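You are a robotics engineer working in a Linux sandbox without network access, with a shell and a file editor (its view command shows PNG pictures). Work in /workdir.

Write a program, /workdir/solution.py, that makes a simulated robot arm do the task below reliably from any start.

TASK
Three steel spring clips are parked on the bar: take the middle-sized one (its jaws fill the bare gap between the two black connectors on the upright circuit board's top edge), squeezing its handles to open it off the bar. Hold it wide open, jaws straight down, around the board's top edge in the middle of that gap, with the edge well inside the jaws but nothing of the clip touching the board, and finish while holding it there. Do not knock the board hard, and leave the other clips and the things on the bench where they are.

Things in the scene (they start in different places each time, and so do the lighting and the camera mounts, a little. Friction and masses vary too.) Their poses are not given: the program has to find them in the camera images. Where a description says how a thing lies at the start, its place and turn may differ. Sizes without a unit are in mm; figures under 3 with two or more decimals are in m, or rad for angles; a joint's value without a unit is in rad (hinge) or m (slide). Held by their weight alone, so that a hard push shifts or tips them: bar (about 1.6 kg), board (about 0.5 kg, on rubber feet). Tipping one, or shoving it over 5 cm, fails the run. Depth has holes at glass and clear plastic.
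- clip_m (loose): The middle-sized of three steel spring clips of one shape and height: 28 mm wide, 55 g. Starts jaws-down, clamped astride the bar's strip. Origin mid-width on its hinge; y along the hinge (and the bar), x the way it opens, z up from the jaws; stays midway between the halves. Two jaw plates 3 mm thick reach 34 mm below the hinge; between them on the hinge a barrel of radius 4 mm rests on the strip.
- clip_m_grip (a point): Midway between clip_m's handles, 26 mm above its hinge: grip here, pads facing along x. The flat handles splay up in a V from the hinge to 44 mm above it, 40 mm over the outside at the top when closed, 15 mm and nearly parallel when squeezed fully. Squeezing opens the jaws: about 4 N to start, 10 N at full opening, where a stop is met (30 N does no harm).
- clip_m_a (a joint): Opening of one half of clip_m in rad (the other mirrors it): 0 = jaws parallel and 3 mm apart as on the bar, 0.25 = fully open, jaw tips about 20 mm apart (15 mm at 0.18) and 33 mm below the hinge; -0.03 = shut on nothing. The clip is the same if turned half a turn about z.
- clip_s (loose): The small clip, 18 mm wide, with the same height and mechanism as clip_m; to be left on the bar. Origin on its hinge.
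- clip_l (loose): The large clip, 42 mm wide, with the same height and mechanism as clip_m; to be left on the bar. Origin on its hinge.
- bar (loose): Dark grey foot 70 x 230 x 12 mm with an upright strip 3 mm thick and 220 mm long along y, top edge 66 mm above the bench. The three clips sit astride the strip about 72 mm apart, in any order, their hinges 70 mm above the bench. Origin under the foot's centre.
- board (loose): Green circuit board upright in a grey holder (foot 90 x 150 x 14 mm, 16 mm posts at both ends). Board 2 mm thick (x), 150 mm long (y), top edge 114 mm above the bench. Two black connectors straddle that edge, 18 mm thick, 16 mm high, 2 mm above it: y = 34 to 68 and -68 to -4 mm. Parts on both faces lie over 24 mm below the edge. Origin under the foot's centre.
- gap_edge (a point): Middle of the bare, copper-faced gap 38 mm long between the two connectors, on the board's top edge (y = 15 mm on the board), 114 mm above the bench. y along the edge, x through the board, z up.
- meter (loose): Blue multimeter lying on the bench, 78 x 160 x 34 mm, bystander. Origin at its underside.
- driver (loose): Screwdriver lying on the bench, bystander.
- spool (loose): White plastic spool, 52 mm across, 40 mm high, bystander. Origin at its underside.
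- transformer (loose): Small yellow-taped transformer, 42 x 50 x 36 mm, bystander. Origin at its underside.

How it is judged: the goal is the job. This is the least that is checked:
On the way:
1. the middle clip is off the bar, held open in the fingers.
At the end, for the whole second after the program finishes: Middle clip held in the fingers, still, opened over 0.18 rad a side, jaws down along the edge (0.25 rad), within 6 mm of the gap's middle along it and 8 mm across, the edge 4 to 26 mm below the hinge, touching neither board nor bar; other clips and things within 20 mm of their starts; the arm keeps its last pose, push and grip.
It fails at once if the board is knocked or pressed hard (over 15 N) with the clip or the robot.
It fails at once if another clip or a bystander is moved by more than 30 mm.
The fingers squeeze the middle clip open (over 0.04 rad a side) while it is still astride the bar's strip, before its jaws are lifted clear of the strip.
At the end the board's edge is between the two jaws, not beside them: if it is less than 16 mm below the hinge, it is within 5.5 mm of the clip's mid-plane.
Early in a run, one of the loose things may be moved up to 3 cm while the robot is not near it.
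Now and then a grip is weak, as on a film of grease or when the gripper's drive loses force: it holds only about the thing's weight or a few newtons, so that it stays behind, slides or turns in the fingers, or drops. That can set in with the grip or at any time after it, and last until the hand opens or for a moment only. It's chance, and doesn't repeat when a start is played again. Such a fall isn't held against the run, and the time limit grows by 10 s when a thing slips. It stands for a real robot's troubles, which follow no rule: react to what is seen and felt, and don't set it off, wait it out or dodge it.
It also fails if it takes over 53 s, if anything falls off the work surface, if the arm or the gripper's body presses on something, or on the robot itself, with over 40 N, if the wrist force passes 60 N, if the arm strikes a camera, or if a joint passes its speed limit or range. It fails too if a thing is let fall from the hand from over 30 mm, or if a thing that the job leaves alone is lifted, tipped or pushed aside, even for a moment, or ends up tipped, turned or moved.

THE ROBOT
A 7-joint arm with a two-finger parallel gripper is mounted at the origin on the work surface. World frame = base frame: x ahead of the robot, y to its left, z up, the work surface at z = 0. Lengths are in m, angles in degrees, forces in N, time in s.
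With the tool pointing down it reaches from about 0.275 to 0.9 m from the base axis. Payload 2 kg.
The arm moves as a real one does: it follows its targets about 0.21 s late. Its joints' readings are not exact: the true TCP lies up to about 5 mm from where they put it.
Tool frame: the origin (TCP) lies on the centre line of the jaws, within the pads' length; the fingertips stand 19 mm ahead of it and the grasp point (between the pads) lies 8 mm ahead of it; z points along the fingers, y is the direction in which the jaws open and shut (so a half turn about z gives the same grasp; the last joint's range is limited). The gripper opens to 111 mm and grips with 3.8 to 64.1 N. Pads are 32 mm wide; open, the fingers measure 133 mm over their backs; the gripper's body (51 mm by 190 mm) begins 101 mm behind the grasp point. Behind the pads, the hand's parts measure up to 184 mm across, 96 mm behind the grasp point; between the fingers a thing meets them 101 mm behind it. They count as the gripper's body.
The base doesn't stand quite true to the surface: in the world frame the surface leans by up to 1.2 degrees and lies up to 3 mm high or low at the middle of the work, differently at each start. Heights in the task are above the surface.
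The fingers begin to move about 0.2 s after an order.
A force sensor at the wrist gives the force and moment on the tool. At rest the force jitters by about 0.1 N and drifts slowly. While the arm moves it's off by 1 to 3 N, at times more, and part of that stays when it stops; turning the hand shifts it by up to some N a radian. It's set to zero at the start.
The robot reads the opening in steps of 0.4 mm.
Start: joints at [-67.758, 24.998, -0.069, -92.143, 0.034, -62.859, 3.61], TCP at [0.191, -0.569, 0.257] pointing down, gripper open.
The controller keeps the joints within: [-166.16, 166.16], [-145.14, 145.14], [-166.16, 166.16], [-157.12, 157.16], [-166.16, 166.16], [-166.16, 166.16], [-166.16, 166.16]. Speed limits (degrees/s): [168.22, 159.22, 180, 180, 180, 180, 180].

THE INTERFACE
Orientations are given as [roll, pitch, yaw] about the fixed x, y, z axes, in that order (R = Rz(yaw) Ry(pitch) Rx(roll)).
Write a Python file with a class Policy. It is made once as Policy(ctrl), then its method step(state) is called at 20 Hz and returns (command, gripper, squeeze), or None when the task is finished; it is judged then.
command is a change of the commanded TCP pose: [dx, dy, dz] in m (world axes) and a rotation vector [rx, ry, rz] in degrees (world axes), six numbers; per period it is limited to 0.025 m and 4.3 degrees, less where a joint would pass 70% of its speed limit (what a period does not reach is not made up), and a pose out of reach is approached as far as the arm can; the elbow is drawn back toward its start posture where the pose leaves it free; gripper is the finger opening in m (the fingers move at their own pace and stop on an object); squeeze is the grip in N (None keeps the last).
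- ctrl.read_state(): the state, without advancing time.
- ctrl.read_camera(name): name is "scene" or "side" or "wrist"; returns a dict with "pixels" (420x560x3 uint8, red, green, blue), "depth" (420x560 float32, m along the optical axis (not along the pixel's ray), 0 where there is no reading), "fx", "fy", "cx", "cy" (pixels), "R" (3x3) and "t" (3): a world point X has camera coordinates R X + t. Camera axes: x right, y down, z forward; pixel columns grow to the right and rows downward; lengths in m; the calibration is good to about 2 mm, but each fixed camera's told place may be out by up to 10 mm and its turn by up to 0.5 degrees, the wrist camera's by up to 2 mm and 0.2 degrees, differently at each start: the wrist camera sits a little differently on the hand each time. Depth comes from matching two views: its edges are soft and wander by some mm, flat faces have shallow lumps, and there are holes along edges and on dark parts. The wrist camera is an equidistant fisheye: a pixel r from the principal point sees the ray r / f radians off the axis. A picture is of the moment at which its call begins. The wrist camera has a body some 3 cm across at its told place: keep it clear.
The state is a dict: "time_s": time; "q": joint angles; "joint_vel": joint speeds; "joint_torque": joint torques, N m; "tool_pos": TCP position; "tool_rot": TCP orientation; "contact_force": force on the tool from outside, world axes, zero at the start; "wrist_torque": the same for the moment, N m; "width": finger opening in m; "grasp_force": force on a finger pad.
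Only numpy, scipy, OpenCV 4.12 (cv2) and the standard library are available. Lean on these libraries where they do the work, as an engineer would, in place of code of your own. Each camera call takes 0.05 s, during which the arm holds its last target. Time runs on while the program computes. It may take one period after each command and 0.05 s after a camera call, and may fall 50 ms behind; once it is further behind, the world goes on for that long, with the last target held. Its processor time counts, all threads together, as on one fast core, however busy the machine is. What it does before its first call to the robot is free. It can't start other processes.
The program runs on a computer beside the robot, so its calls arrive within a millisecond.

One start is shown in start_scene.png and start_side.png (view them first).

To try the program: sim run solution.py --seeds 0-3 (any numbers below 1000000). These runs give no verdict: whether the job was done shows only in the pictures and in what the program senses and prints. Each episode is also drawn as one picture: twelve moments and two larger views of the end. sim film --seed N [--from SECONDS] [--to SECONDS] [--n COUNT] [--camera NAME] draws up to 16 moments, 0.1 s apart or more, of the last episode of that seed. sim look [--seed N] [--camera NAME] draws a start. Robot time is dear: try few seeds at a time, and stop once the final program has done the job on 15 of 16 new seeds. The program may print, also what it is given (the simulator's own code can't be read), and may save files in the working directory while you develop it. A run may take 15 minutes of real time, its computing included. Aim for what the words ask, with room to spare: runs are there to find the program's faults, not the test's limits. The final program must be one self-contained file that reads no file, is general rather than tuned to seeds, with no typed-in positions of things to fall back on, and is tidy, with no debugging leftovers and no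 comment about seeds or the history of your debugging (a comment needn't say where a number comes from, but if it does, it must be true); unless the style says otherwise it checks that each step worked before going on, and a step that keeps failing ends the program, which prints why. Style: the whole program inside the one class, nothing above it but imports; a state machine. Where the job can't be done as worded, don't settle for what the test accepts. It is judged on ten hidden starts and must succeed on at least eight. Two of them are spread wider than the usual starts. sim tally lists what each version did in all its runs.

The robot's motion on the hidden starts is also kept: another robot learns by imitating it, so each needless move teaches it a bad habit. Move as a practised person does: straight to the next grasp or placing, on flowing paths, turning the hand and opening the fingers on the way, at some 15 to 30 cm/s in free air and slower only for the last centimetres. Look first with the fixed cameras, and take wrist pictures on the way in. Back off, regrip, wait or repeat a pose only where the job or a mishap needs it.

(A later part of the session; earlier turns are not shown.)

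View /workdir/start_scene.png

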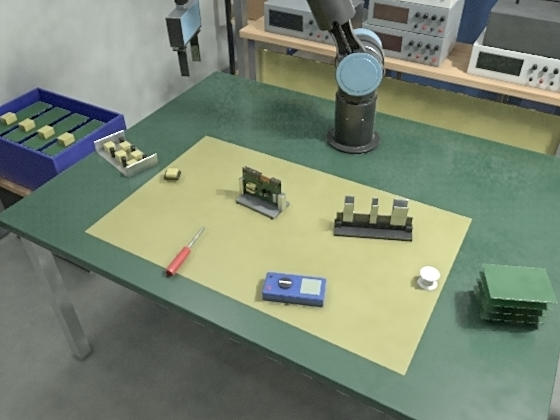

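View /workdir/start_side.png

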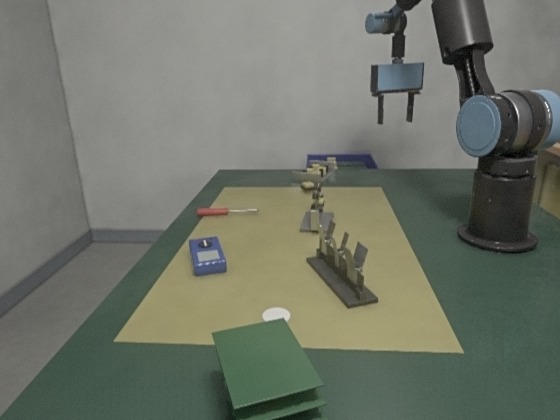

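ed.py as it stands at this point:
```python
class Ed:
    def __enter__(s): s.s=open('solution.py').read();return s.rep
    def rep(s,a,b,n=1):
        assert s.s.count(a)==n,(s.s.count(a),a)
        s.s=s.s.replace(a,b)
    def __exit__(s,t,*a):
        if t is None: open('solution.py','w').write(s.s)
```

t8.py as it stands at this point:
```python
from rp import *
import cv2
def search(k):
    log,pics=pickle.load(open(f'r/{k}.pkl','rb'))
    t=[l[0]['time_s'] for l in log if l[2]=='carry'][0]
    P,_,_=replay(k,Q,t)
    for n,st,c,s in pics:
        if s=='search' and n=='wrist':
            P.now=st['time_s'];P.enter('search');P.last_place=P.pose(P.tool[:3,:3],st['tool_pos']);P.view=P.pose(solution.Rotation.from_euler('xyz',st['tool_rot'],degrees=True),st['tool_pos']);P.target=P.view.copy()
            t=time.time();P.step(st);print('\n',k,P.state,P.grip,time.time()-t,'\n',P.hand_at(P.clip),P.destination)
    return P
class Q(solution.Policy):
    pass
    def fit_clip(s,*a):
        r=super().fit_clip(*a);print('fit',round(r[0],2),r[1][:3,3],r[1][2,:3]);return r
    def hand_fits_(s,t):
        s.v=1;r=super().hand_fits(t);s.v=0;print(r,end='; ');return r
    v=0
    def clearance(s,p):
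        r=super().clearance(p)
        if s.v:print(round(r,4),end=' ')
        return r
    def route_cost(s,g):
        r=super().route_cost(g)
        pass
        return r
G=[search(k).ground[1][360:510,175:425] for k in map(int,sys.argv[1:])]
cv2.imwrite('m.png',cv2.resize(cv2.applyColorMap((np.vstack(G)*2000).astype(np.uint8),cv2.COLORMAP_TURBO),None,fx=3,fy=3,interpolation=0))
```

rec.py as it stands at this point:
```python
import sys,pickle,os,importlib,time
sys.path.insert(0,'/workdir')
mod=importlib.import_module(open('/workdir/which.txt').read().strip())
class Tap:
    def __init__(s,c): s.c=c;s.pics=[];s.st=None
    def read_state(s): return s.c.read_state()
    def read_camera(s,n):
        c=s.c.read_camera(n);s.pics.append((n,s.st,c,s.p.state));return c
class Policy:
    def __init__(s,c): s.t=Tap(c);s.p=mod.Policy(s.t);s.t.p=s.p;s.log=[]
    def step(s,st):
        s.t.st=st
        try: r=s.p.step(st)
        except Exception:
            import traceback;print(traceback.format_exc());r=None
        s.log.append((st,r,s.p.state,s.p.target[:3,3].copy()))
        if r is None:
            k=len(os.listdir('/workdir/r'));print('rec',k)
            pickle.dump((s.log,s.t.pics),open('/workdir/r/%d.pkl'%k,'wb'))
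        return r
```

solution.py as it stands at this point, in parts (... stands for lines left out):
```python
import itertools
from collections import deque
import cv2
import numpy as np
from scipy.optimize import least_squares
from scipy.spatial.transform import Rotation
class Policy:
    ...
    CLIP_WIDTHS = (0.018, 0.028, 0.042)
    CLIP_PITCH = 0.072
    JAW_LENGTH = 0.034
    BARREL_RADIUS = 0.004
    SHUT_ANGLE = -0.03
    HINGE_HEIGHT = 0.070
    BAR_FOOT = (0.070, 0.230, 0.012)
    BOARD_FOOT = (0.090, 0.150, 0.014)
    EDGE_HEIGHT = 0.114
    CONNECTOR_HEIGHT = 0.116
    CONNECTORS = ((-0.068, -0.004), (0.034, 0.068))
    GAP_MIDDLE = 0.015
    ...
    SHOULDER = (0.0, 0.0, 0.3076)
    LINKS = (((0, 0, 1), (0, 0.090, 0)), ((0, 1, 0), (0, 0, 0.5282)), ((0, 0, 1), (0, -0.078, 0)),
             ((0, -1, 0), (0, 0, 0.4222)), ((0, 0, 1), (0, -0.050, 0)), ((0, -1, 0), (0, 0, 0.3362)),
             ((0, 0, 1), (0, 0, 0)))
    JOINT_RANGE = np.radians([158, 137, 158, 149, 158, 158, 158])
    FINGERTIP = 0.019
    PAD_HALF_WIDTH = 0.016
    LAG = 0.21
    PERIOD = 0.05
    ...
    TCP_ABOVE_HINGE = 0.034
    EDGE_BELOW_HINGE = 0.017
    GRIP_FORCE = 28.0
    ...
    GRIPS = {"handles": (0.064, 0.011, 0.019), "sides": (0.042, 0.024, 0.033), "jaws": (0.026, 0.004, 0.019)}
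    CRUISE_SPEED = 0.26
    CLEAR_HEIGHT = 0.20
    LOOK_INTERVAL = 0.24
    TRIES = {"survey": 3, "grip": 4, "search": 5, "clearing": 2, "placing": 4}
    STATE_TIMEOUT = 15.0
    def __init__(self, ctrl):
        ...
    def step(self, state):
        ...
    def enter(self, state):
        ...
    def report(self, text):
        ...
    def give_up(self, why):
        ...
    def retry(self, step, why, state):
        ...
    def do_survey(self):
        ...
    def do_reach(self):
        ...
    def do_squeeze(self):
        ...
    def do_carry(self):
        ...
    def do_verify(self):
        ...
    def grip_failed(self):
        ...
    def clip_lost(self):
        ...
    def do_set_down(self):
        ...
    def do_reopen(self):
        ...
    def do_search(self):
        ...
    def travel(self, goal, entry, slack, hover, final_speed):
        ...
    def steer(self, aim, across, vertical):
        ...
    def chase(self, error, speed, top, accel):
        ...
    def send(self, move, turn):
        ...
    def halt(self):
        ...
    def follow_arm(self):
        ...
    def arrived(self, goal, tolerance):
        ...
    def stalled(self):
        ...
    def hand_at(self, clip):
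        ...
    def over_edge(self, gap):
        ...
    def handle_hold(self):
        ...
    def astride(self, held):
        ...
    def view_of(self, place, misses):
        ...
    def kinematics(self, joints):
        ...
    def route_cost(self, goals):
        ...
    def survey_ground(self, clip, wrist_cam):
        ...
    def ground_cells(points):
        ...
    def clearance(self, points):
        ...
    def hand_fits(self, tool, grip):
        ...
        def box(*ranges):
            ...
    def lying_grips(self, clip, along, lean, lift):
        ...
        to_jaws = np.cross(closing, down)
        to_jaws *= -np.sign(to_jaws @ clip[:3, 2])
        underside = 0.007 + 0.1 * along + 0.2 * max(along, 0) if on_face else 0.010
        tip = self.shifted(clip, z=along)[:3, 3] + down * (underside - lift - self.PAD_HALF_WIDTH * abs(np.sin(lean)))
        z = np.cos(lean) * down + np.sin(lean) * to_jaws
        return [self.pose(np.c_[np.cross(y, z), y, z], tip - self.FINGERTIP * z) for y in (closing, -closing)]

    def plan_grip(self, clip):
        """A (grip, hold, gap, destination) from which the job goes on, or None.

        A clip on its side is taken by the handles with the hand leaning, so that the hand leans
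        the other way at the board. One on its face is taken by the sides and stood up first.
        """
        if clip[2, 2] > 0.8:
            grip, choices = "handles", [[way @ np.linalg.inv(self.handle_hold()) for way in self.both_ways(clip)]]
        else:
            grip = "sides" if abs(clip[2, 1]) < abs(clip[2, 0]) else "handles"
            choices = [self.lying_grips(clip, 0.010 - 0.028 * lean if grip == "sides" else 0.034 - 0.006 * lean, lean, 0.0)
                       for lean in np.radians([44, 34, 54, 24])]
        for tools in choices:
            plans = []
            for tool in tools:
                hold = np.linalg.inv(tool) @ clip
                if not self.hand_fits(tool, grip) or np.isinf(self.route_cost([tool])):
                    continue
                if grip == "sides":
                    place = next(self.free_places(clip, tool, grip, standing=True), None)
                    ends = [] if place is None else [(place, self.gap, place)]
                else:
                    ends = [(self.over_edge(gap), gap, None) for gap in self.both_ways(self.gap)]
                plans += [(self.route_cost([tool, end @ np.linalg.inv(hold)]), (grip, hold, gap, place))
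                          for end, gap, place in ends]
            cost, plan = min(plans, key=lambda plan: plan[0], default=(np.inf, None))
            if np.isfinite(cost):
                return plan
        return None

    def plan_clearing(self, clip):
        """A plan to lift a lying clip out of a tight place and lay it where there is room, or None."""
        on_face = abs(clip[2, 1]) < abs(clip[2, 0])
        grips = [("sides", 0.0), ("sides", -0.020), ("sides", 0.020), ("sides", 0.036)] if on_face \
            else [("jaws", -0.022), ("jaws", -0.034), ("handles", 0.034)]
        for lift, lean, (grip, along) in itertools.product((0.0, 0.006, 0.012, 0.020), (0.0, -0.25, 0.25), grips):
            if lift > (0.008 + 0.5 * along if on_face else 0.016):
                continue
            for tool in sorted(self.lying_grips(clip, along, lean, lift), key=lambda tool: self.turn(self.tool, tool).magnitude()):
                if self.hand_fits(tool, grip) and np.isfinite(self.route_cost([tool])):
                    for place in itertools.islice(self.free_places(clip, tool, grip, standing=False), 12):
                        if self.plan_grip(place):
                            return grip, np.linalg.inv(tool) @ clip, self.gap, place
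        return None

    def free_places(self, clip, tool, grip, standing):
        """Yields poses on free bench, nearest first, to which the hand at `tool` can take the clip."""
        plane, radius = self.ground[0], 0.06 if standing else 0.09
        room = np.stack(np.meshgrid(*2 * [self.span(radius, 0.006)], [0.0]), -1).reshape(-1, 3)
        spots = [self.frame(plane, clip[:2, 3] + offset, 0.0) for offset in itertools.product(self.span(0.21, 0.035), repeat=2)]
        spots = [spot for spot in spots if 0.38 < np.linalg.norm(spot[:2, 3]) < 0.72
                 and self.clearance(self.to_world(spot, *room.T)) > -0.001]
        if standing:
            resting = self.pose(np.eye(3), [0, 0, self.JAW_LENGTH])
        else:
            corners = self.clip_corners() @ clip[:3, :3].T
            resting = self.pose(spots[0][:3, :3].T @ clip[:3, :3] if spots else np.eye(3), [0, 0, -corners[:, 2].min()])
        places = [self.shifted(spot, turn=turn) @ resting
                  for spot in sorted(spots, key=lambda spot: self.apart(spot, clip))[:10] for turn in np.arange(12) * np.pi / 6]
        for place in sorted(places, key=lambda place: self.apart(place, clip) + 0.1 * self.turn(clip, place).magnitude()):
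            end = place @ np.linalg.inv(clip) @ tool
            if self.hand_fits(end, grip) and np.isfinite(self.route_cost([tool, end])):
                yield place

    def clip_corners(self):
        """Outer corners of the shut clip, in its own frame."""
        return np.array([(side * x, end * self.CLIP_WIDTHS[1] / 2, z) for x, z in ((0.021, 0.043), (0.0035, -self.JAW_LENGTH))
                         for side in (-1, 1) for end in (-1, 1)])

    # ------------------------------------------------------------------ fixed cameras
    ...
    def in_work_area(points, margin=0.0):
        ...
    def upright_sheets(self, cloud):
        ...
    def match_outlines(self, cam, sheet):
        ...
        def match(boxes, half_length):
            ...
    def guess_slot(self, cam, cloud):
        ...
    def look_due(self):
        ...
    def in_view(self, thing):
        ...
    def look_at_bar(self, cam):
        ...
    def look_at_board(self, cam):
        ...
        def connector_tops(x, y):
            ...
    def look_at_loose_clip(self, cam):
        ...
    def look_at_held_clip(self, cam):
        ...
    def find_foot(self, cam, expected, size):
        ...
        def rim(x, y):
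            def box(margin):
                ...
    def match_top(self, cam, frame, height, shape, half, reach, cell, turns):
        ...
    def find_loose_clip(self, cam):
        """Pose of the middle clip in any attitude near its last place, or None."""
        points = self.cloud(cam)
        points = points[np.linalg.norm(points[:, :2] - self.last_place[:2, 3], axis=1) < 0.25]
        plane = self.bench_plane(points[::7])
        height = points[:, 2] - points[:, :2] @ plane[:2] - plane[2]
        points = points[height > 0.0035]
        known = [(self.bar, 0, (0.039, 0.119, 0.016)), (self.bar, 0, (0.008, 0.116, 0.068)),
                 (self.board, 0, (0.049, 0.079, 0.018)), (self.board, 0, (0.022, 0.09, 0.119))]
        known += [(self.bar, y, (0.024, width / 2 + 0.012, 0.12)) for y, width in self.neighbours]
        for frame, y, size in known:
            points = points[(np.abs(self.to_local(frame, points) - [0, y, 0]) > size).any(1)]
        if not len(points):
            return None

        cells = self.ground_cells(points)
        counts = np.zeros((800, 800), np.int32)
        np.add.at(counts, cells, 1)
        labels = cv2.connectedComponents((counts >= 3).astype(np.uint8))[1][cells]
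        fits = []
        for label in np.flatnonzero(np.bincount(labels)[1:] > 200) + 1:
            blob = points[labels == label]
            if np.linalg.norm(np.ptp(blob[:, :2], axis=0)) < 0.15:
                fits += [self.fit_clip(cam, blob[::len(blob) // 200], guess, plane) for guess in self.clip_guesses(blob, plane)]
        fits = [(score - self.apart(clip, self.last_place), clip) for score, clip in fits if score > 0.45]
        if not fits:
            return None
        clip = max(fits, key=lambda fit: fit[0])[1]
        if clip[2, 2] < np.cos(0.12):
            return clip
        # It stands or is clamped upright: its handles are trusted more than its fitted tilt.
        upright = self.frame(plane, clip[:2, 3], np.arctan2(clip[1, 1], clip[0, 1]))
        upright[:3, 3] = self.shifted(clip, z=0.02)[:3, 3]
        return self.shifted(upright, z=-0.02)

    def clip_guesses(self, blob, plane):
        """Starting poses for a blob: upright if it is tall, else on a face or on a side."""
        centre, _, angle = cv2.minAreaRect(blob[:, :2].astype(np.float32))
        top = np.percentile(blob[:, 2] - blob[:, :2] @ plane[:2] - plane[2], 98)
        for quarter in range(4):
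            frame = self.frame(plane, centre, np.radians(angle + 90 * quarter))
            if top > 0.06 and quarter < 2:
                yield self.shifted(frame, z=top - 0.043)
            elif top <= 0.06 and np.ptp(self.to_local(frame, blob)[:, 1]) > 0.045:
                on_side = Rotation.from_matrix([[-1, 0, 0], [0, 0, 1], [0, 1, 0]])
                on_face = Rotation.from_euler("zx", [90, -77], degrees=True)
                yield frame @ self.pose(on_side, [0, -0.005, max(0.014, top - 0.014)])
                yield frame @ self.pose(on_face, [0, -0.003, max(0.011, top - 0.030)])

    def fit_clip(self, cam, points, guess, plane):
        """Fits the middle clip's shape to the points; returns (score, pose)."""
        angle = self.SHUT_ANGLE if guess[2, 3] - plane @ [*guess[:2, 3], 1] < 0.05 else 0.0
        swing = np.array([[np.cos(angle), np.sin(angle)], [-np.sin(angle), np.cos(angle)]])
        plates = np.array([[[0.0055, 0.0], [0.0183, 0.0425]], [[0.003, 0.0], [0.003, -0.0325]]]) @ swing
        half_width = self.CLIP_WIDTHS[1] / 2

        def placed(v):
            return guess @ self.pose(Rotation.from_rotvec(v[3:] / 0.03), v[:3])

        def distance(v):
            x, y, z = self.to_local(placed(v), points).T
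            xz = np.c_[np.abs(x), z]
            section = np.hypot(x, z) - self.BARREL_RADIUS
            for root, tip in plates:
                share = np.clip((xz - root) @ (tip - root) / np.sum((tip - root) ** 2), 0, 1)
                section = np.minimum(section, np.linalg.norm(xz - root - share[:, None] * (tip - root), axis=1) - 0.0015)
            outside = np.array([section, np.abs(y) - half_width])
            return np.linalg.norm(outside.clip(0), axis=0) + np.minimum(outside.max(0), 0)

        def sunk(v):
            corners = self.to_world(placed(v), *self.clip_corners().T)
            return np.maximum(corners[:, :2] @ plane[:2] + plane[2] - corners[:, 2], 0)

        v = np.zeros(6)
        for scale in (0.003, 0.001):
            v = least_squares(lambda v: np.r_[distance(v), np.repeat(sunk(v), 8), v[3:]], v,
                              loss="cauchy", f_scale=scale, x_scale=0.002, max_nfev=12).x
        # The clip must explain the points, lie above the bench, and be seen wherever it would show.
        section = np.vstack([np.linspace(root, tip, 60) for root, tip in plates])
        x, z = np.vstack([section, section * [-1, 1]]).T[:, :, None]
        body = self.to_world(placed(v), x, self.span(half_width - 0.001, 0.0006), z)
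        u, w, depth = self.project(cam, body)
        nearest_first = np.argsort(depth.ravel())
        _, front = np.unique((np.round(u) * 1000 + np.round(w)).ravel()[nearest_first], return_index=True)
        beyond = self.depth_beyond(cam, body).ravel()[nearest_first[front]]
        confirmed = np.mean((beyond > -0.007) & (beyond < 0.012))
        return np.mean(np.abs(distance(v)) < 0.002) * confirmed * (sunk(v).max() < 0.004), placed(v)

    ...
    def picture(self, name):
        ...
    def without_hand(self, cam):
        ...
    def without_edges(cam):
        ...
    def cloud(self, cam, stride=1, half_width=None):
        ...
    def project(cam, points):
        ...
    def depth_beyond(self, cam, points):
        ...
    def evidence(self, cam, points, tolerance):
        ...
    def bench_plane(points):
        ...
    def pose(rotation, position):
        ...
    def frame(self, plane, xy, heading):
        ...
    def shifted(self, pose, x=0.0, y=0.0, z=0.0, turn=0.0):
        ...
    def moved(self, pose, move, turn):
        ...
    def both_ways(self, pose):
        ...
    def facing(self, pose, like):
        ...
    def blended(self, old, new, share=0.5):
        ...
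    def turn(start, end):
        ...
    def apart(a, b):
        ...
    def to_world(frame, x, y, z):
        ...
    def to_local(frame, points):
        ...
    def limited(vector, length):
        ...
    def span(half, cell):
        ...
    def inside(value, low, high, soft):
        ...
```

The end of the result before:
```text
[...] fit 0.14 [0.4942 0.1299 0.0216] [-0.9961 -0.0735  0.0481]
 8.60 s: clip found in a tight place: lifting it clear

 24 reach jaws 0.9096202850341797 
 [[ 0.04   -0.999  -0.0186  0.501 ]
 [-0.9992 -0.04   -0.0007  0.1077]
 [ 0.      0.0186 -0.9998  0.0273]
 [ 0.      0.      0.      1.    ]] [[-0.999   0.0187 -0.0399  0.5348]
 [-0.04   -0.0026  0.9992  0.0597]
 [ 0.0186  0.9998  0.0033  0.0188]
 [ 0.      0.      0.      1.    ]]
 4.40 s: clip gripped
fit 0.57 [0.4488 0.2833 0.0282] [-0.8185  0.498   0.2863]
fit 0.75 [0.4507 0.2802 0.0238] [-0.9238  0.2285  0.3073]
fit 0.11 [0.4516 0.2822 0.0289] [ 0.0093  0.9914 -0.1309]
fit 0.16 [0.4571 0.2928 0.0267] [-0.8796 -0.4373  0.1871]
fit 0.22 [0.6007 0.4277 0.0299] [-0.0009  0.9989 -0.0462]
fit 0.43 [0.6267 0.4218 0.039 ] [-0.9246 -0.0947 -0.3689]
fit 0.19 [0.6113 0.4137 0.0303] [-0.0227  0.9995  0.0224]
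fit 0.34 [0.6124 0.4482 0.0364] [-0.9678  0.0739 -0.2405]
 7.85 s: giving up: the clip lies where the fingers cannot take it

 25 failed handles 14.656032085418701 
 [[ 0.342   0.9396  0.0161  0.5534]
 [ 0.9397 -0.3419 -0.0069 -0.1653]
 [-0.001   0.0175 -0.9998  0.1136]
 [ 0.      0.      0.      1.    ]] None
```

```bash
cd /workdir; python3 - <<'E'
from ed import Ed
with Ed() as rep:
    rep('''        for lift, lean, (grip, along) in itertools.product((0.0, 0.006, 0.012, 0.020), (0.0, -0.25, 0.25), grips):
            if lift > (0.008 + 0.5 * along if on_face else 0.016):
                continue
            for tool in sorted(self.lying_grips(clip, along, lean, lift), key=lambda tool: self.turn(self.tool, tool).magnitude()):
                if self.hand_fits(tool, grip) and np.isfinite(self.route_cost([tool])):
                    for place in itertools.islice(self.free_places(clip, tool, grip, standing=False), 12):
                        if self.plan_grip(place):
                            return grip, np.linalg.inv(tool) @ clip, self.gap, place
        return None
''','''        choices = ((grip, tool)
                   for lift, lean, (grip, along) in itertools.product((0.0, 0.006, 0.012, 0.020), (0.0, -0.25, 0.25), grips)
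                   if lift <= (0.011 + 0.5 * along if on_face else 0.016)
                   for tool in sorted(self.lying_grips(clip, along, lean, lift), key=lambda tool: -tool[:3, 0] @ self.tool[:3, 0])
                   if self.hand_fits(tool, grip) and np.isfinite(self.route_cost([tool])))
        for grip, tool in itertools.islice(choices, 4):
            for place in itertools.islice(self.free_places(clip, tool, grip, standing=False), 10):
                if self.plan_grip(place):
                    return grip, np.linalg.inv(tool) @ clip, self.gap, place
        return None
''')
    rep('''            corners = self.clip_corners() @ clip[:3, :3].T
            resting = self.pose(spots[0][:3, :3].T @ clip[:3, :3] if spots else np.eye(3), [0, 0, -corners[:, 2].min()])
''','''            ways = [way for rest in self.lying_poses() for way in self.both_ways(rest)]
            resting = max(ways, key=lambda way: way[2, :3] @ clip[2, :3])
''')
    rep('''    def clip_corners(self):''','''    def lying_poses(self):
        """The shut clip on the bench, handles toward y: on its side, and on a face."""
        return (self.pose(np.array([[-1.0, 0, 0], [0, 0, 1], [0, 1, 0]]), [0, 0, self.CLIP_WIDTHS[1] / 2]),
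                self.pose(Rotation.from_euler("zx", [90, -77], degrees=True), [0, 0, 0.011]))

    def clip_corners(self):''')
    rep('''                on_side = Rotation.from_matrix([[-1, 0, 0], [0, 0, 1], [0, 1, 0]])
                on_face = Rotation.from_euler("zx", [90, -77], degrees=True)
                yield frame @ self.pose(on_side, [0, -0.005, max(0.014, top - 0.014)])
                yield frame @ self.pose(on_face, [0, -0.003, max(0.011, top - 0.030)])
''','''                for rest, height in zip(self.lying_poses(), (0.028, 0.041)):
                    yield self.shifted(frame, y=-0.004, z=max(0.0, top - height)) @ rest
''')
    rep("if score > 0.45]","if score > 0.52]")
E
python3 t8.py 20 24 25 | cut -c1-400 | grep -v ^fit;  r(){ echo "$2" > mode.txt; sim run rec.py --seeds $1 | grep -v "^1 run"; }; r 14 "open 1.5 0.2"; r 12 "open 1.7 0.2"
```

```text
 3.60 s: clip gripped
 6.35 s: clip found in a tight place: lifting it clear

 20 reach sides 0.7857143878936768 
 [[-0.5655 -0.7987  0.2056  0.5399]
 [-0.787   0.5971  0.1552  0.0248]
 [-0.2467 -0.0741 -0.9663  0.0425]
 [ 0.      0.      0.      1.    ]] [[ 0.1264 -0.8659  0.4839  0.4034]
 [ 0.189   0.4999  0.8452  0.0279]
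 [-0.9738 -0.0153  0.2268  0.0131]
 [ 0.      0.      0.      1.    ]]
 4.15 s: clip gripped
 7.60 s: clip found in a tight place: lifting it clear

 24 reach jaws 0.8481829166412354 
 [[ 0.0709 -0.9971  0.0274  0.5025]
 [-0.9975 -0.0709  0.0019  0.111 ]
 [-0.     -0.0275 -0.9996  0.0272]
 [ 0.      0.      0.      1.    ]] [[-0.9999 -0.0122  0.      0.501 ]
 [-0.      0.0027  1.      0.028 ]
 [-0.0122  0.9999 -0.0027  0.0181]
 [ 0.      0.      0.      1.    ]]
 8.60 s: clip found in a tight place: lifting it clear

 24 reach jaws 0.958524227142334 
 [[ 0.04   -0.9991 -0.0158  0.501 ]
 [-0.9992 -0.04   -0.0006  0.1077]
 [ 0.      0.0158 -0.9999  0.0273]
 [ 0.      0.      0.      1.    ]] [[-0.9999 -0.0128  0.      0.4998]
 [-0.      0.0028  1.      0.0247]
 [-0.0128  0.9999 -0.0028  0.0182]
 [ 0.      0.      0.      1.    ]]
 4.40 s: clip gripped
 7.85 s: clip found in a tight place: lifting it clear

 25 reach sides 1.694380521774292 
 [[ 0.1689  0.9595 -0.2252  0.4534]
 [ 0.9856 -0.1645  0.0386  0.2797]
 [-0.     -0.2285 -0.9735  0.0355]
 [ 0.      0.      0.      1.    ]] [[ 0.0128 -0.9999 -0.003   0.5555]
 [ 0.2205 -0.0001  0.9754  0.2452]
 [-0.9753 -0.0131  0.2204  0.016 ]
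 [ 0.      0.      0.      1.    ]]
seed 14: ran (33.76 s, 0.81 s of it while the program computed)
  peaks (forces smoothed over 0.04 s; joint_speed as a share of its limit): {'wrist_N': 24.95, 'joint_speed': 0.33}
  printed:
     4.15 s: clip gripped
    inject open 5.65
     6.40 s: the clip has left the fingers
     7.60 s: clip found in a tight place: lifting it clear
    10.29 s: clip gripped
    15.59 s: clip found in a tight place: lifting it clear
    18.53 s: clip gripped
    23.78 s: clip not in view
    24.95 s: clip found: taking it by the handles
    28.21 s: clip gripped
    32.41 s: giving up: the gap or the held clip cannot be made out
    rec 26
seed 14 drawn, picture: /workdir/pics/film_36_14.png
seed 12: ran (9.45 s, 0.2 s of it while the program computed)
  peaks (forces smoothed over 0.04 s; joint_speed as a share of its limit): {'wrist_N': 15.66, 'joint_speed': 0.23}
  printed:
     4.40 s: clip gripped
    inject open 6.15
     6.95 s: the clip has left the fingers
     7.85 s: giving up: the clip lies where the fingers cannot take it
    rec 27
seed 12 drawn, picture: /workdir/pics/film_37_12.png
```

```bash
cd /workdir; cat > sp.py <<'E'
import pickle,cv2,numpy as np,sys
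ims=[]
for k in sys.argv[1:]:
    log,pics=pickle.load(open(f'r/{k}.pkl','rb'))
    w=[p for p in pics if p[0]=='wrist']
    sel=[p for p in w if p[3]=='search']
    sel+=[w[-1]] if w[-1][3]!='search' else []
    for p in sel:
        im=p[2]['pixels'][...,::-1].copy();cv2.putText(im,f"{k} {p[1]['time_s']:.1f} {p[3]}",(5,410),0,.7,(255,255,255),2);ims.append(im)
ims+=[ims[0]*0]*(-len(ims)%3)
cv2.imwrite('m2.png',np.vstack([np.hstack(ims[i:i+3]) for i in range(0,len(ims),3)]))
E
python3 sp.py 26 27; python3 t8.py 27 | cut -c1-200
```

View /workdir/m2.png

View /workdir/pics/film_36_14.png

```text
 4.40 s: clip gripped
fit 0.85 [0.4644 0.276  0.0177] [0.9697 0.1405 0.1999]
fit 0.83 [0.465  0.2752 0.0147] [-0.9732 -0.0023  0.2299]
fit 0.17 [0.4646 0.2766 0.0245] [ 0.0159  0.9966 -0.0805]
fit 0.3 [0.4708 0.2822 0.0332] [-0.9912  0.0047 -0.1323]
fit 0.23 [0.6    0.4287 0.0295] [ 0.0113  0.9995 -0.0293]
fit 0.45 [0.6303 0.4205 0.0375] [-0.9567 -0.0303 -0.2894]
fit 0.21 [0.6121 0.414  0.0301] [0.0296 0.9992 0.0272]
fit 0.25 [0.5796 0.4317 0.0325] [-0.9889  0.0368 -0.1439]
 7.85 s: giving up: the clip lies where the fingers cannot take it

 27 failed handles 1.200279951095581 
 [[ 0.3391  0.9406  0.016   0.5536]
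 [ 0.9407 -0.3391 -0.0069 -0.1653]
 [-0.0011  0.0175 -0.9998  0.1136]
 [ 0.      0.      0.      1.    ]] None
```

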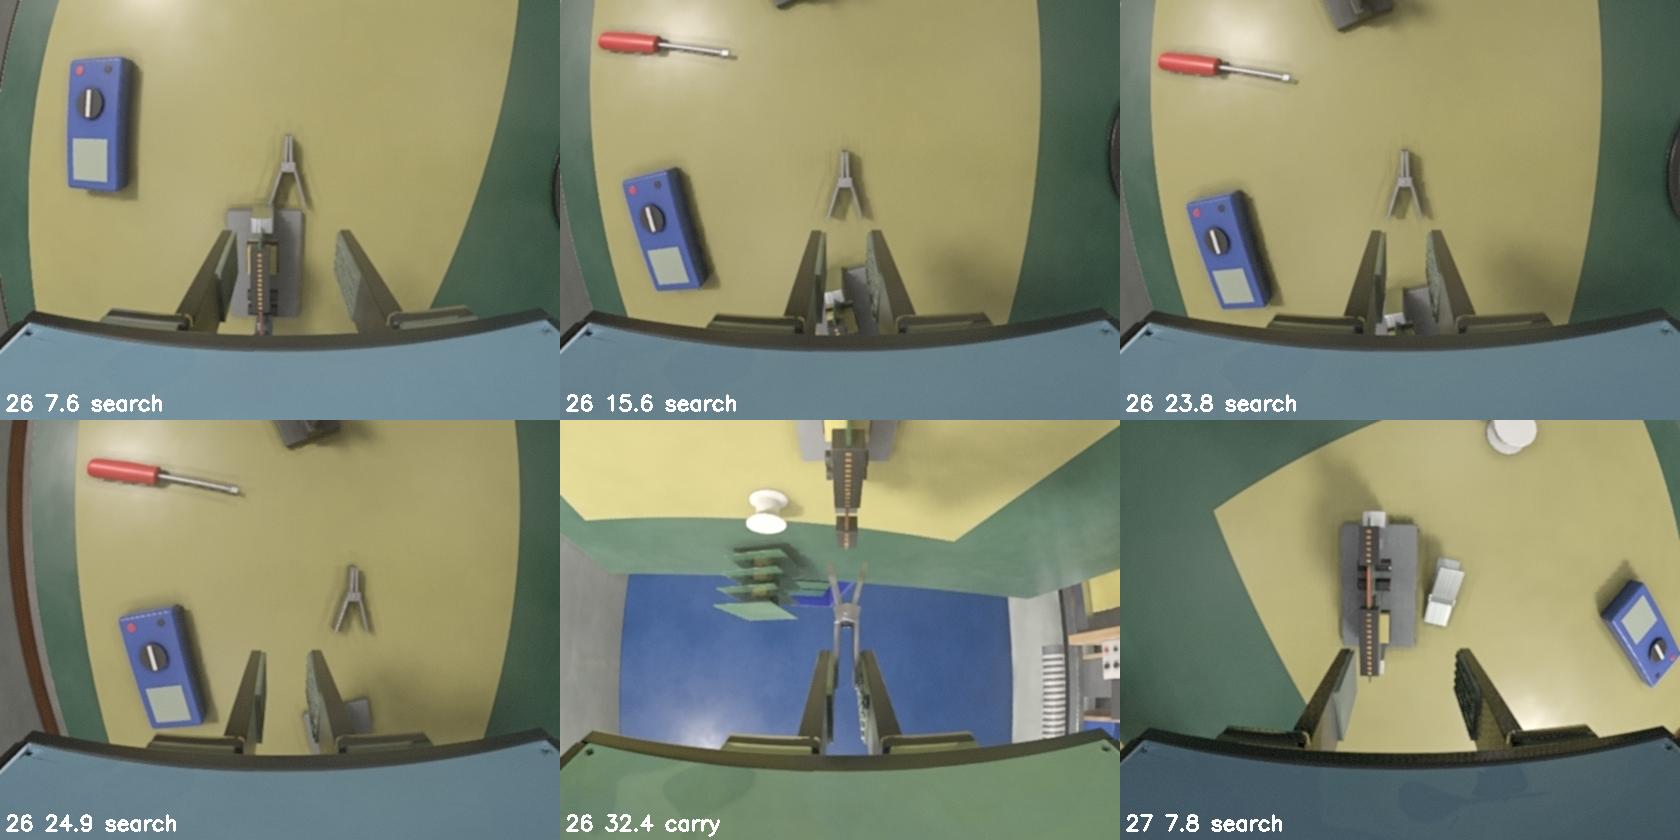

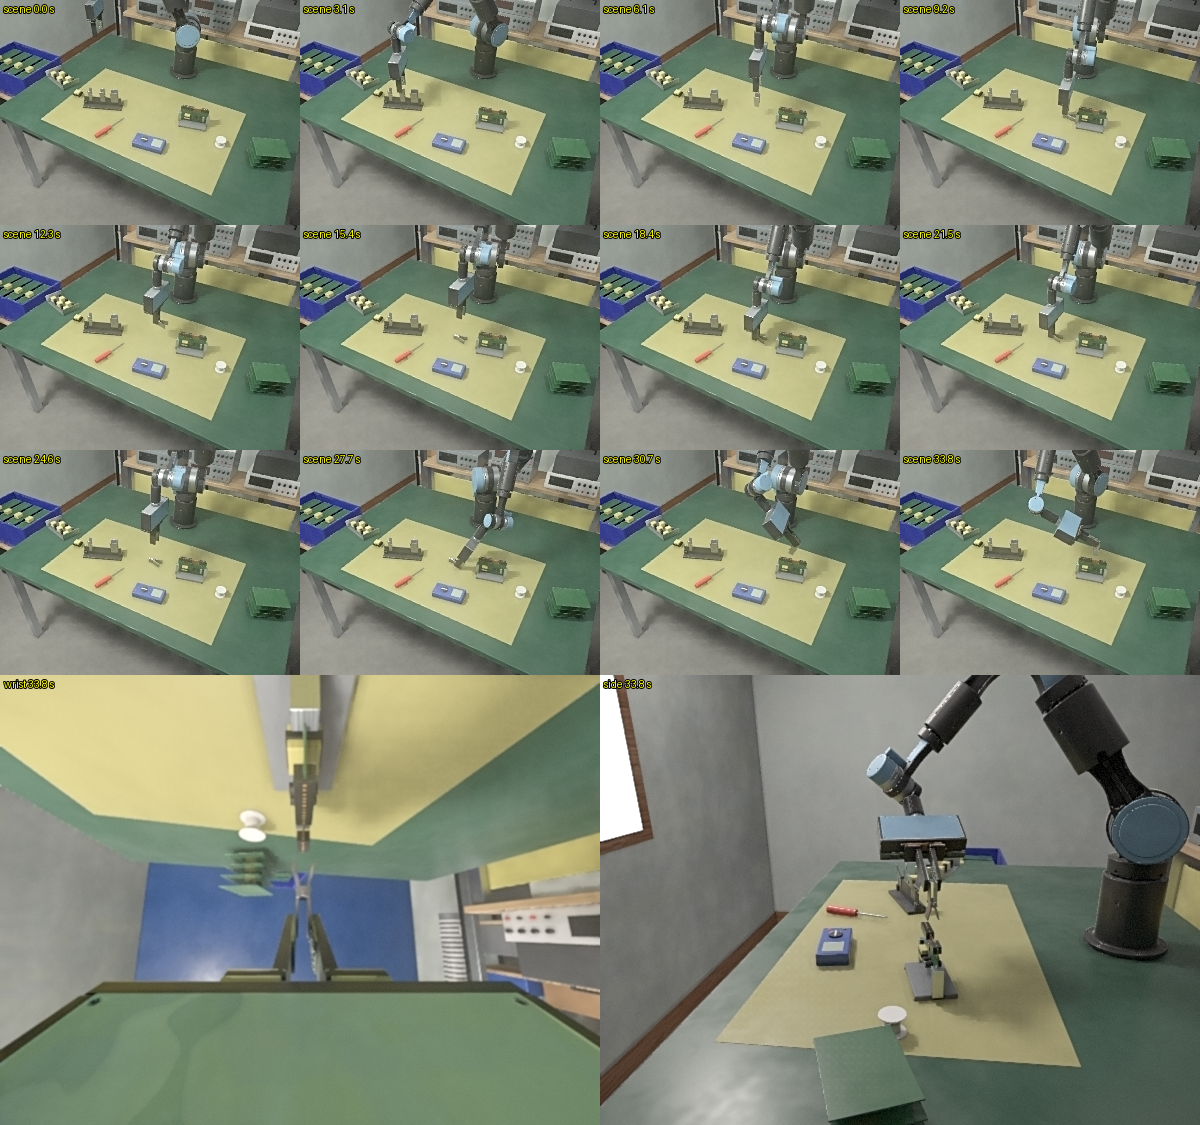

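```bash
cd /workdir; python3 - <<'E'
from ed import Ed
with Ed() as rep:
    rep('''    def plan_grip(self, clip):''','''    def plan_grip(self, clip, leans=(44, 34, 54, 24)):''')
    rep('''                       for lean in np.radians([44, 34, 54, 24])]
''','''                       for lean in np.radians(leans)]
            if grip == "handles":       # the camera has to end up above the clip to see its barrel
                choices = [[tool for tool in tools if tool[:3, 0] @ clip[:3, 2] > 0] for tools in choices]
''')
    rep("if self.plan_grip(place):","if all(self.plan_grip(place, [lean]) for lean in (50, 34)):")
    rep('''        def sunk(v):
            corners = self.to_world(placed(v), *self.clip_corners().T)
            return np.maximum(corners[:, :2] @ plane[:2] + plane[2] - corners[:, 2], 0)
''','''        def heights(v):
            corners = self.to_world(placed(v), *self.clip_corners().T)
            return corners[:, 2] - corners[:, :2] @ plane[:2] - plane[2]

        def misfit(v):
            # Besides the points: no corner in the bench, one on it if near, and little turning.
            corners = heights(v)
            return np.r_[distance(v), np.repeat(corners.clip(max=0), 8), np.full(12, corners.min()), v[3:]]
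''')
    rep('''            v = least_squares(lambda v: np.r_[distance(v), np.repeat(sunk(v), 8), v[3:]], v,
                              loss="cauchy", f_scale=scale, x_scale=0.002, max_nfev=12).x
''','''            v = least_squares(misfit, v, loss="cauchy", f_scale=scale, x_scale=0.002, max_nfev=12).x
''')
    rep('''        confirmed = np.mean((beyond > -0.007) & (beyond < 0.012))
''','''        confirmed = 0.85 * np.mean((beyond > -0.007) & (beyond < 0.012)) + 0.15 * np.mean(np.abs(beyond) < 0.0015)
''')
    rep("(sunk(v).max() < 0.004)","(heights(v).min() > -0.004)")
E
python3 t8.py 26 27 | cut -c1-200; cat > t9.py <<'E'
exec(open('t8.py').read().split('G=[')[0])
class Q(Q):
    def plan_grip(s,c,*a):
        r=super().plan_grip(c,*a);print('pg',c[:3,3],c[:3,2],a,bool(r));return r
    def free_places(s,c,t,g,standing):
        if not standing: print('fp',g,t[:3,3])
        return super().free_places(c,t,g,standing)
search(27)
E
python3 t9.py | cut -c1-150 | tail -50
```

```text
 4.15 s: clip gripped
fit 0.51 [0.4977 0.1284 0.0191] [-0.0329  0.9992 -0.0211]
fit 0.15 [0.4914 0.1271 0.0234] [-0.8676 -0.3719  0.3301]
fit 0.19 [0.4909 0.1266 0.0231] [-0.8332  0.5354  0.1381]
fit 0.19 [0.4912 0.1262 0.0225] [-0.8647  0.4791  0.1509]
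 7.60 s: clip not in view

 26 search handles 0.4686551094055176 
 [[ 0.3882 -0.9214  0.0156  0.5902]
 [-0.9215 -0.3883 -0.0035 -0.2598]
 [ 0.0093 -0.013  -0.9999  0.1125]
 [ 0.      0.      0.      1.    ]] None
fit 0.58 [0.4995 0.0653 0.0194] [-0.0007  0.9998 -0.02  ]
fit 0.16 [0.5054 0.0649 0.022 ] [-0.9128  0.2787  0.2985]
fit 0.14 [0.4979 0.0789 0.0217] [-0.0979  0.995  -0.0183]
fit 0.13 [0.5014 0.0693 0.0216] [-0.9271  0.1167  0.3562]
15.59 s: giving up: the clip lies where the fingers cannot take it

 26 failed handles 1.3747689723968506 
 [[ 0.3882 -0.9214  0.0156  0.5902]
 [-0.9215 -0.3883 -0.0035 -0.2598]
 [ 0.0093 -0.013  -0.9999  0.1125]
 [ 0.      0.      0.      1.    ]] None
fit 0.38 [0.5018 0.0355 0.0199] [0.1159 0.9929 0.0261]
fit 0.39 [0.5024 0.037  0.021 ] [-0.4682  0.8785  0.0947]
fit 0.16 [0.4986 0.0498 0.0224] [-0.1676  0.9859 -0.0001]
fit 0.15 [0.5047 0.0425 0.0221] [-0.9203 -0.228   0.3179]
fit 0.28 [ 0.672  -0.0908  0.0247] [ 0.073   0.9956 -0.0587]
fit 0.33 [ 0.665  -0.0982  0.0255] [-0.3623 -0.9256  0.1095]
fit 0.36 [ 0.6639 -0.1005  0.0215] [-0.0219  0.9996  0.0164]
fit 0.22 [ 0.6632 -0.0956  0.0255] [-0.5255  0.8373  0.1512]
23.78 s: clip not in view

 26 search handles 0.7366950511932373 
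 [[ 0.3882 -0.9214  0.0156  0.5902]
 [-0.9215 -0.3883 -0.0035 -0.2598]
 [ 0.0093 -0.013  -0.9999  0.1125]
 [ 0.      0.      0.      1.    ]] None
fit 0.06 [0.4773 0.0455 0.0219] [-0.4918  0.8618  0.1241]
fit 0.2 [0.4994 0.0455 0.0223] [-0.5583  0.8182  0.1373]
fit 0.66 [0.5019 0.0346 0.019 ] [-0.0062  1.      0.0077]
fit 0.59 [0.5028 0.0353 0.0213] [-0.3348  0.9393  0.0743]
fit 0.29 [0.5056 0.0506 0.0223] [ 0.1882  0.9821 -0.0083]
fit 0.31 [0.506  0.0503 0.0207] [-0.2164 -0.9754  0.0412]
fit 0.19 [0.4983 0.0499 0.0222] [-0.1082  0.994  -0.0187]
fit 0.15 [0.5042 0.036  0.0229] [-0.997  0.031  0.071]
fit 0.23 [ 0.7189 -0.1137  0.024 ] [-0.2286  0.9727  0.0405]
fit 0.21 [ 0.7219 -0.1133  0.0268] [-0.7481 -0.6291  0.2112]
fit 0.16 [ 0.7055 -0.1107  0.0255] [ 0.0853  0.9955 -0.041 ]
fit 0.09 [ 0.7067 -0.1104  0.0271] [-0.8804  0.0353  0.473 ]
24.95 s: giving up: the clip lies where the fingers cannot take it

 26 failed handles 2.5142714977264404 
 [[ 0.3882 -0.9214  0.0156  0.5902]
 [-0.9215 -0.3883 -0.0035 -0.2598]
 [ 0.0093 -0.013  -0.9999  0.1125]
 [ 0.      0.      0.      1.    ]] None
 4.40 s: clip gripped
fit 0.68 [0.4632 0.2725 0.017 ] [ 0.9798 -0.0348  0.1971]
fit 0.78 [0.4648 0.2753 0.0147] [-0.9736 -0.0116  0.2281]
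fit 0.16 [0.4645 0.2765 0.0238] [-0.0783  0.9918 -0.1011]
fit 0.3 [0.4675 0.2778 0.031 ] [-0.9887  0.0186 -0.1487]
fit 0.22 [0.602  0.4246 0.0303] [ 0.134   0.9669 -0.2172]
fit 0.31 [0.5933 0.3995 0.0179] [-0.9594 -0.0145  0.2816]
fit 0.19 [0.6084 0.4189 0.0291] [ 0.177  0.973 -0.148]
fit 0.23 [0.6144 0.4485 0.0181] [-0.9629 -0.0073  0.2697]
 7.85 s: clip found in a tight place: lifting it clear

 27 reach sides 1.2209782600402832 
 [[ 0.6029  0.7978  0.0092  0.4763]
 [ 0.7978 -0.6029 -0.007   0.2911]
 [-0.      0.0116 -0.9999  0.0453]
 [ 0.      0.      0.      1.    ]] [[ 0.1253 -0.866   0.4842  0.5347]
 [ 0.1902  0.4999  0.8449  0.2054]
 [-0.9737 -0.0137  0.2273  0.0159]
 [ 0.      0.      0.      1.    ]]
 4.40 s: clip gripped
fit 0.68 [0.4632 0.2725 0.017 ] [ 0.9798 -0.0348  0.1971]
fit 0.78 [0.4648 0.2753 0.0147] [-0.9736 -0.0116  0.2281]
fit 0.16 [0.4645 0.2765 0.0238] [-0.0783  0.9918 -0.1011]
fit 0.3 [0.4675 0.2778 0.031 ] [-0.9887  0.0186 -0.1487]
fit 0.22 [0.602  0.4246 0.0303] [ 0.134   0.9669 -0.2172]
fit 0.31 [0.5933 0.3995 0.0179] [-0.9594 -0.0145  0.2816]
fit 0.19 [0.6084 0.4189 0.0291] [ 0.177  0.973 -0.148]
fit 0.23 [0.6144 0.4485 0.0181] [-0.9629 -0.0073  0.2697]
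pg [0.4648 0.2753 0.0147] [0.5849 0.7784 0.2281] () False
fp sides [0.4763 0.2911 0.0453]
pg [0.5347 0.2054 0.0159] [0.4842 0.8449 0.2273] ([50],) True
pg [0.5347 0.2054 0.0159] [0.4842 0.8449 0.2273] ([34],) True
 7.85 s: clip found in a tight place: lifting it clear

 27 reach sides 1.4006733894348145 
 [[ 0.6029  0.7978  0.0092  0.4763]
 [ 0.7978 -0.6029 -0.007   0.2911]
 [-0.      0.0116 -0.9999  0.0453]
 [ 0.      0.      0.      1.    ]] [[ 0.1253 -0.866   0.4842  0.5347]
 [ 0.1902  0.4999  0.8449  0.2054]
 [-0.9737 -0.0137  0.2273  0.0159]
 [ 0.      0.      0.      1.    ]]
```

```bash
cd /workdir; python3 - <<'E'
from ed import Ed
with Ed() as rep:
    rep('''        centre, _, angle = cv2.minAreaRect(blob[:, :2].astype(np.float32))
''','''        centre = cv2.minAreaRect(blob[:, :2].astype(np.float32))[0]
        axis = np.linalg.eigh(np.cov(blob[:, :2].T))[1][:, 1]
''')
    rep("np.radians(angle + 90 * quarter))","np.arctan2(axis[1], axis[0]) + quarter * np.pi / 2)")
    rep("labels = cv2.connectedComponents((counts >= 3).astype(np.uint8))[1][cells]","""solid = cv2.dilate((counts >= 3).astype(np.uint8), np.ones((3, 3), np.uint8))
        labels = cv2.connectedComponents(solid)[1][cells]""")
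    rep("np.full(12, corners.min()), v[3:]]","np.full(12, corners.min()), np.repeat(v[3:], 3)]")
    rep("np.mean(np.abs(distance(v)) < 0.002) * confirmed","np.mean(np.abs(distance(v)) < 0.003) * confirmed")
    rep("(beyond > -0.007) & (beyond < 0.012)","(beyond > -0.007) & (beyond < 0.015)")
E
python3 t8.py 18 19 20 24 25 26 27| grep -E "fit 0.[4-9]|s: [cg]" | grep -v gripped; cat > t9.py <<'E'
exec(open('t8.py').read().split('G=[')[0])
P=search(26)
P.ground=(P.ground[0],P.ground[1]*0)
for lean in (54,44,34):
  for h in range(0,360,30):
    c=P.frame(P.ground[0],(.5,0.),np.radians(h))@P.lying_poses()[0]
    t=[t for t in P.lying_grips(c,.03,np.radians(lean),0) if t[:3,0]@c[:3,2]>0][0];hold=np.linalg.inv(t)@c
    print('>',lean,h,P.hand_fits(t,'handles'),round(P.route_cost([t]),1),[round(P.route_cost([t,P.over_edge(g)@np.linalg.inv(hold)]),1) for g in P.both_ways(P.gap)])
E
python3 t9.py | grep "^>"
```

```text
fit 0.67 [0.4965 0.0769 0.041 ] [-0.0367 -0.0098  0.9993]
fit 0.41 [ 0.6852 -0.0769  0.0283] [-0.2288  0.9728 -0.0353]
fit 0.64 [ 0.6949 -0.0772  0.027 ] [0.1651 0.9862 0.0088]
11.51 s: clip found: taking it by the handles
fit 0.56 [ 0.618  -0.1257  0.0772] [-0.0041 -0.0401  0.9992]
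 6.05 s: clip found: taking it by the handles
fit 0.65 [0.5433 0.0258 0.0253] [-0.8774 -0.1128  0.4663]
 6.35 s: clip found in a tight place: lifting it clear
fit 0.68 [0.5006 0.1326 0.0189] [-0.0003  0.9998 -0.019 ]
fit 0.45 [0.5012 0.1327 0.0216] [-0.4646  0.8797  0.1018]
 7.60 s: giving up: the clip lies where the fingers cannot take it
fit 0.67 [0.5003 0.1316 0.0186] [-0.0615  0.9981  0.0075]
fit 0.47 [0.5019 0.1324 0.0221] [-0.5285  0.8392  0.1285]
 8.60 s: giving up: the clip lies where the fingers cannot take it
fit 0.67 [0.4512 0.2794 0.0238] [-0.865   0.3727  0.3359]
fit 0.74 [0.4507 0.2787 0.022 ] [-0.9106  0.2534  0.3264]
fit 0.44 [0.6291 0.4182 0.0372] [-0.9627 -0.0677 -0.2618]
 7.85 s: clip found in a tight place: lifting it clear
fit 0.7 [0.4987 0.1278 0.0194] [ 0.0161  0.9996 -0.0231]
 7.60 s: giving up: the clip lies where the fingers cannot take it
fit 0.6 [0.4992 0.0658 0.0193] [-0.0256  0.9996 -0.0149]
15.59 s: giving up: the clip lies where the fingers cannot take it
fit 0.56 [0.5015 0.0358 0.0197] [0.0472 0.9989 0.0007]
fit 0.49 [ 0.6642 -0.1006  0.0212] [ 0.0061  0.9999 -0.0117]
fit 0.46 [ 0.6622 -0.1065  0.0212] [-0.9589 -0.0811  0.2719]
fit 0.5 [ 0.663  -0.1001  0.0213] [-0.004   0.9999  0.0119]
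23.78 s: giving up: the clip lies where the fingers cannot take it
fit 0.64 [0.5015 0.0348 0.0193] [-0.0634  0.998   0.0067]
fit 0.45 [0.4991 0.0375 0.0222] [-0.5673 -0.8132  0.13  ]
24.95 s: giving up: the clip lies where the fingers cannot take it
fit 0.76 [0.4645 0.277  0.0181] [0.9699 0.1453 0.1956]
fit 0.83 [0.4647 0.2762 0.0151] [-0.9724 -0.0069  0.2332]
 7.85 s: clip found in a tight place: lifting it clear
> 54 0 True 2.3 [np.float64(5.2), np.float64(5.8)]
> 54 30 True 2.4 [np.float64(5.2), np.float64(5.8)]
> 54 60 True 2.6 [np.float64(5.3), np.float64(5.7)]
> 54 90 True 2.8 [np.float64(5.7), np.float64(5.8)]
> 54 120 True inf [inf, inf]
> 54 150 True inf [inf, inf]
> 54 180 True inf [inf, inf]
> 54 210 True 3.9 [inf, inf]
> 54 240 True 2.5 [inf, inf]
> 54 270 True 2.0 [inf, np.float64(6.4)]
> 54 300 True 1.9 [np.float64(4.7), np.float64(5.8)]
> 54 330 True 2.1 [np.float64(4.9), np.float64(5.8)]
> 44 0 True 2.1 [np.float64(5.0), np.float64(5.6)]
> 44 30 True 2.2 [np.float64(5.1), np.float64(5.6)]
> 44 60 True 2.5 [np.float64(5.3), np.float64(5.7)]
> 44 90 True 2.8 [np.float64(5.8), np.float64(5.8)]
> 44 120 True inf [inf, inf]
> 44 150 True inf [inf, inf]
> 44 180 True inf [inf, inf]
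> 44 210 True 3.6 [inf, inf]
> 44 240 True 2.3 [inf, inf]
> 44 270 True 1.8 [inf, np.float64(6.2)]
> 44 300 True 1.7 [np.float64(4.6), np.float64(5.6)]
> 44 330 True 1.9 [np.float64(4.8), np.float64(5.6)]
> 34 0 True 1.9 [np.float64(5.0), np.float64(5.6)]
> 34 30 True 2.1 [np.float64(5.1), np.float64(5.7)]
> 34 60 True 2.4 [np.float64(5.3), np.float64(5.9)]
> 34 90 True 2.7 [np.float64(5.8), np.float64(6.2)]
> 34 120 True inf [inf, inf]
> 34 150 True inf [inf, inf]
> 34 180 True inf [inf, inf]
> 34 210 True 3.6 [inf, inf]
> 34 240 True 2.0 [inf, inf]
> 34 270 True 1.6 [inf, inf]
> 34 300 True 1.5 [np.float64(4.7), np.float64(5.5)]
> 34 330 True 1.7 [np.float64(4.8), np.float64(5.5)]
```

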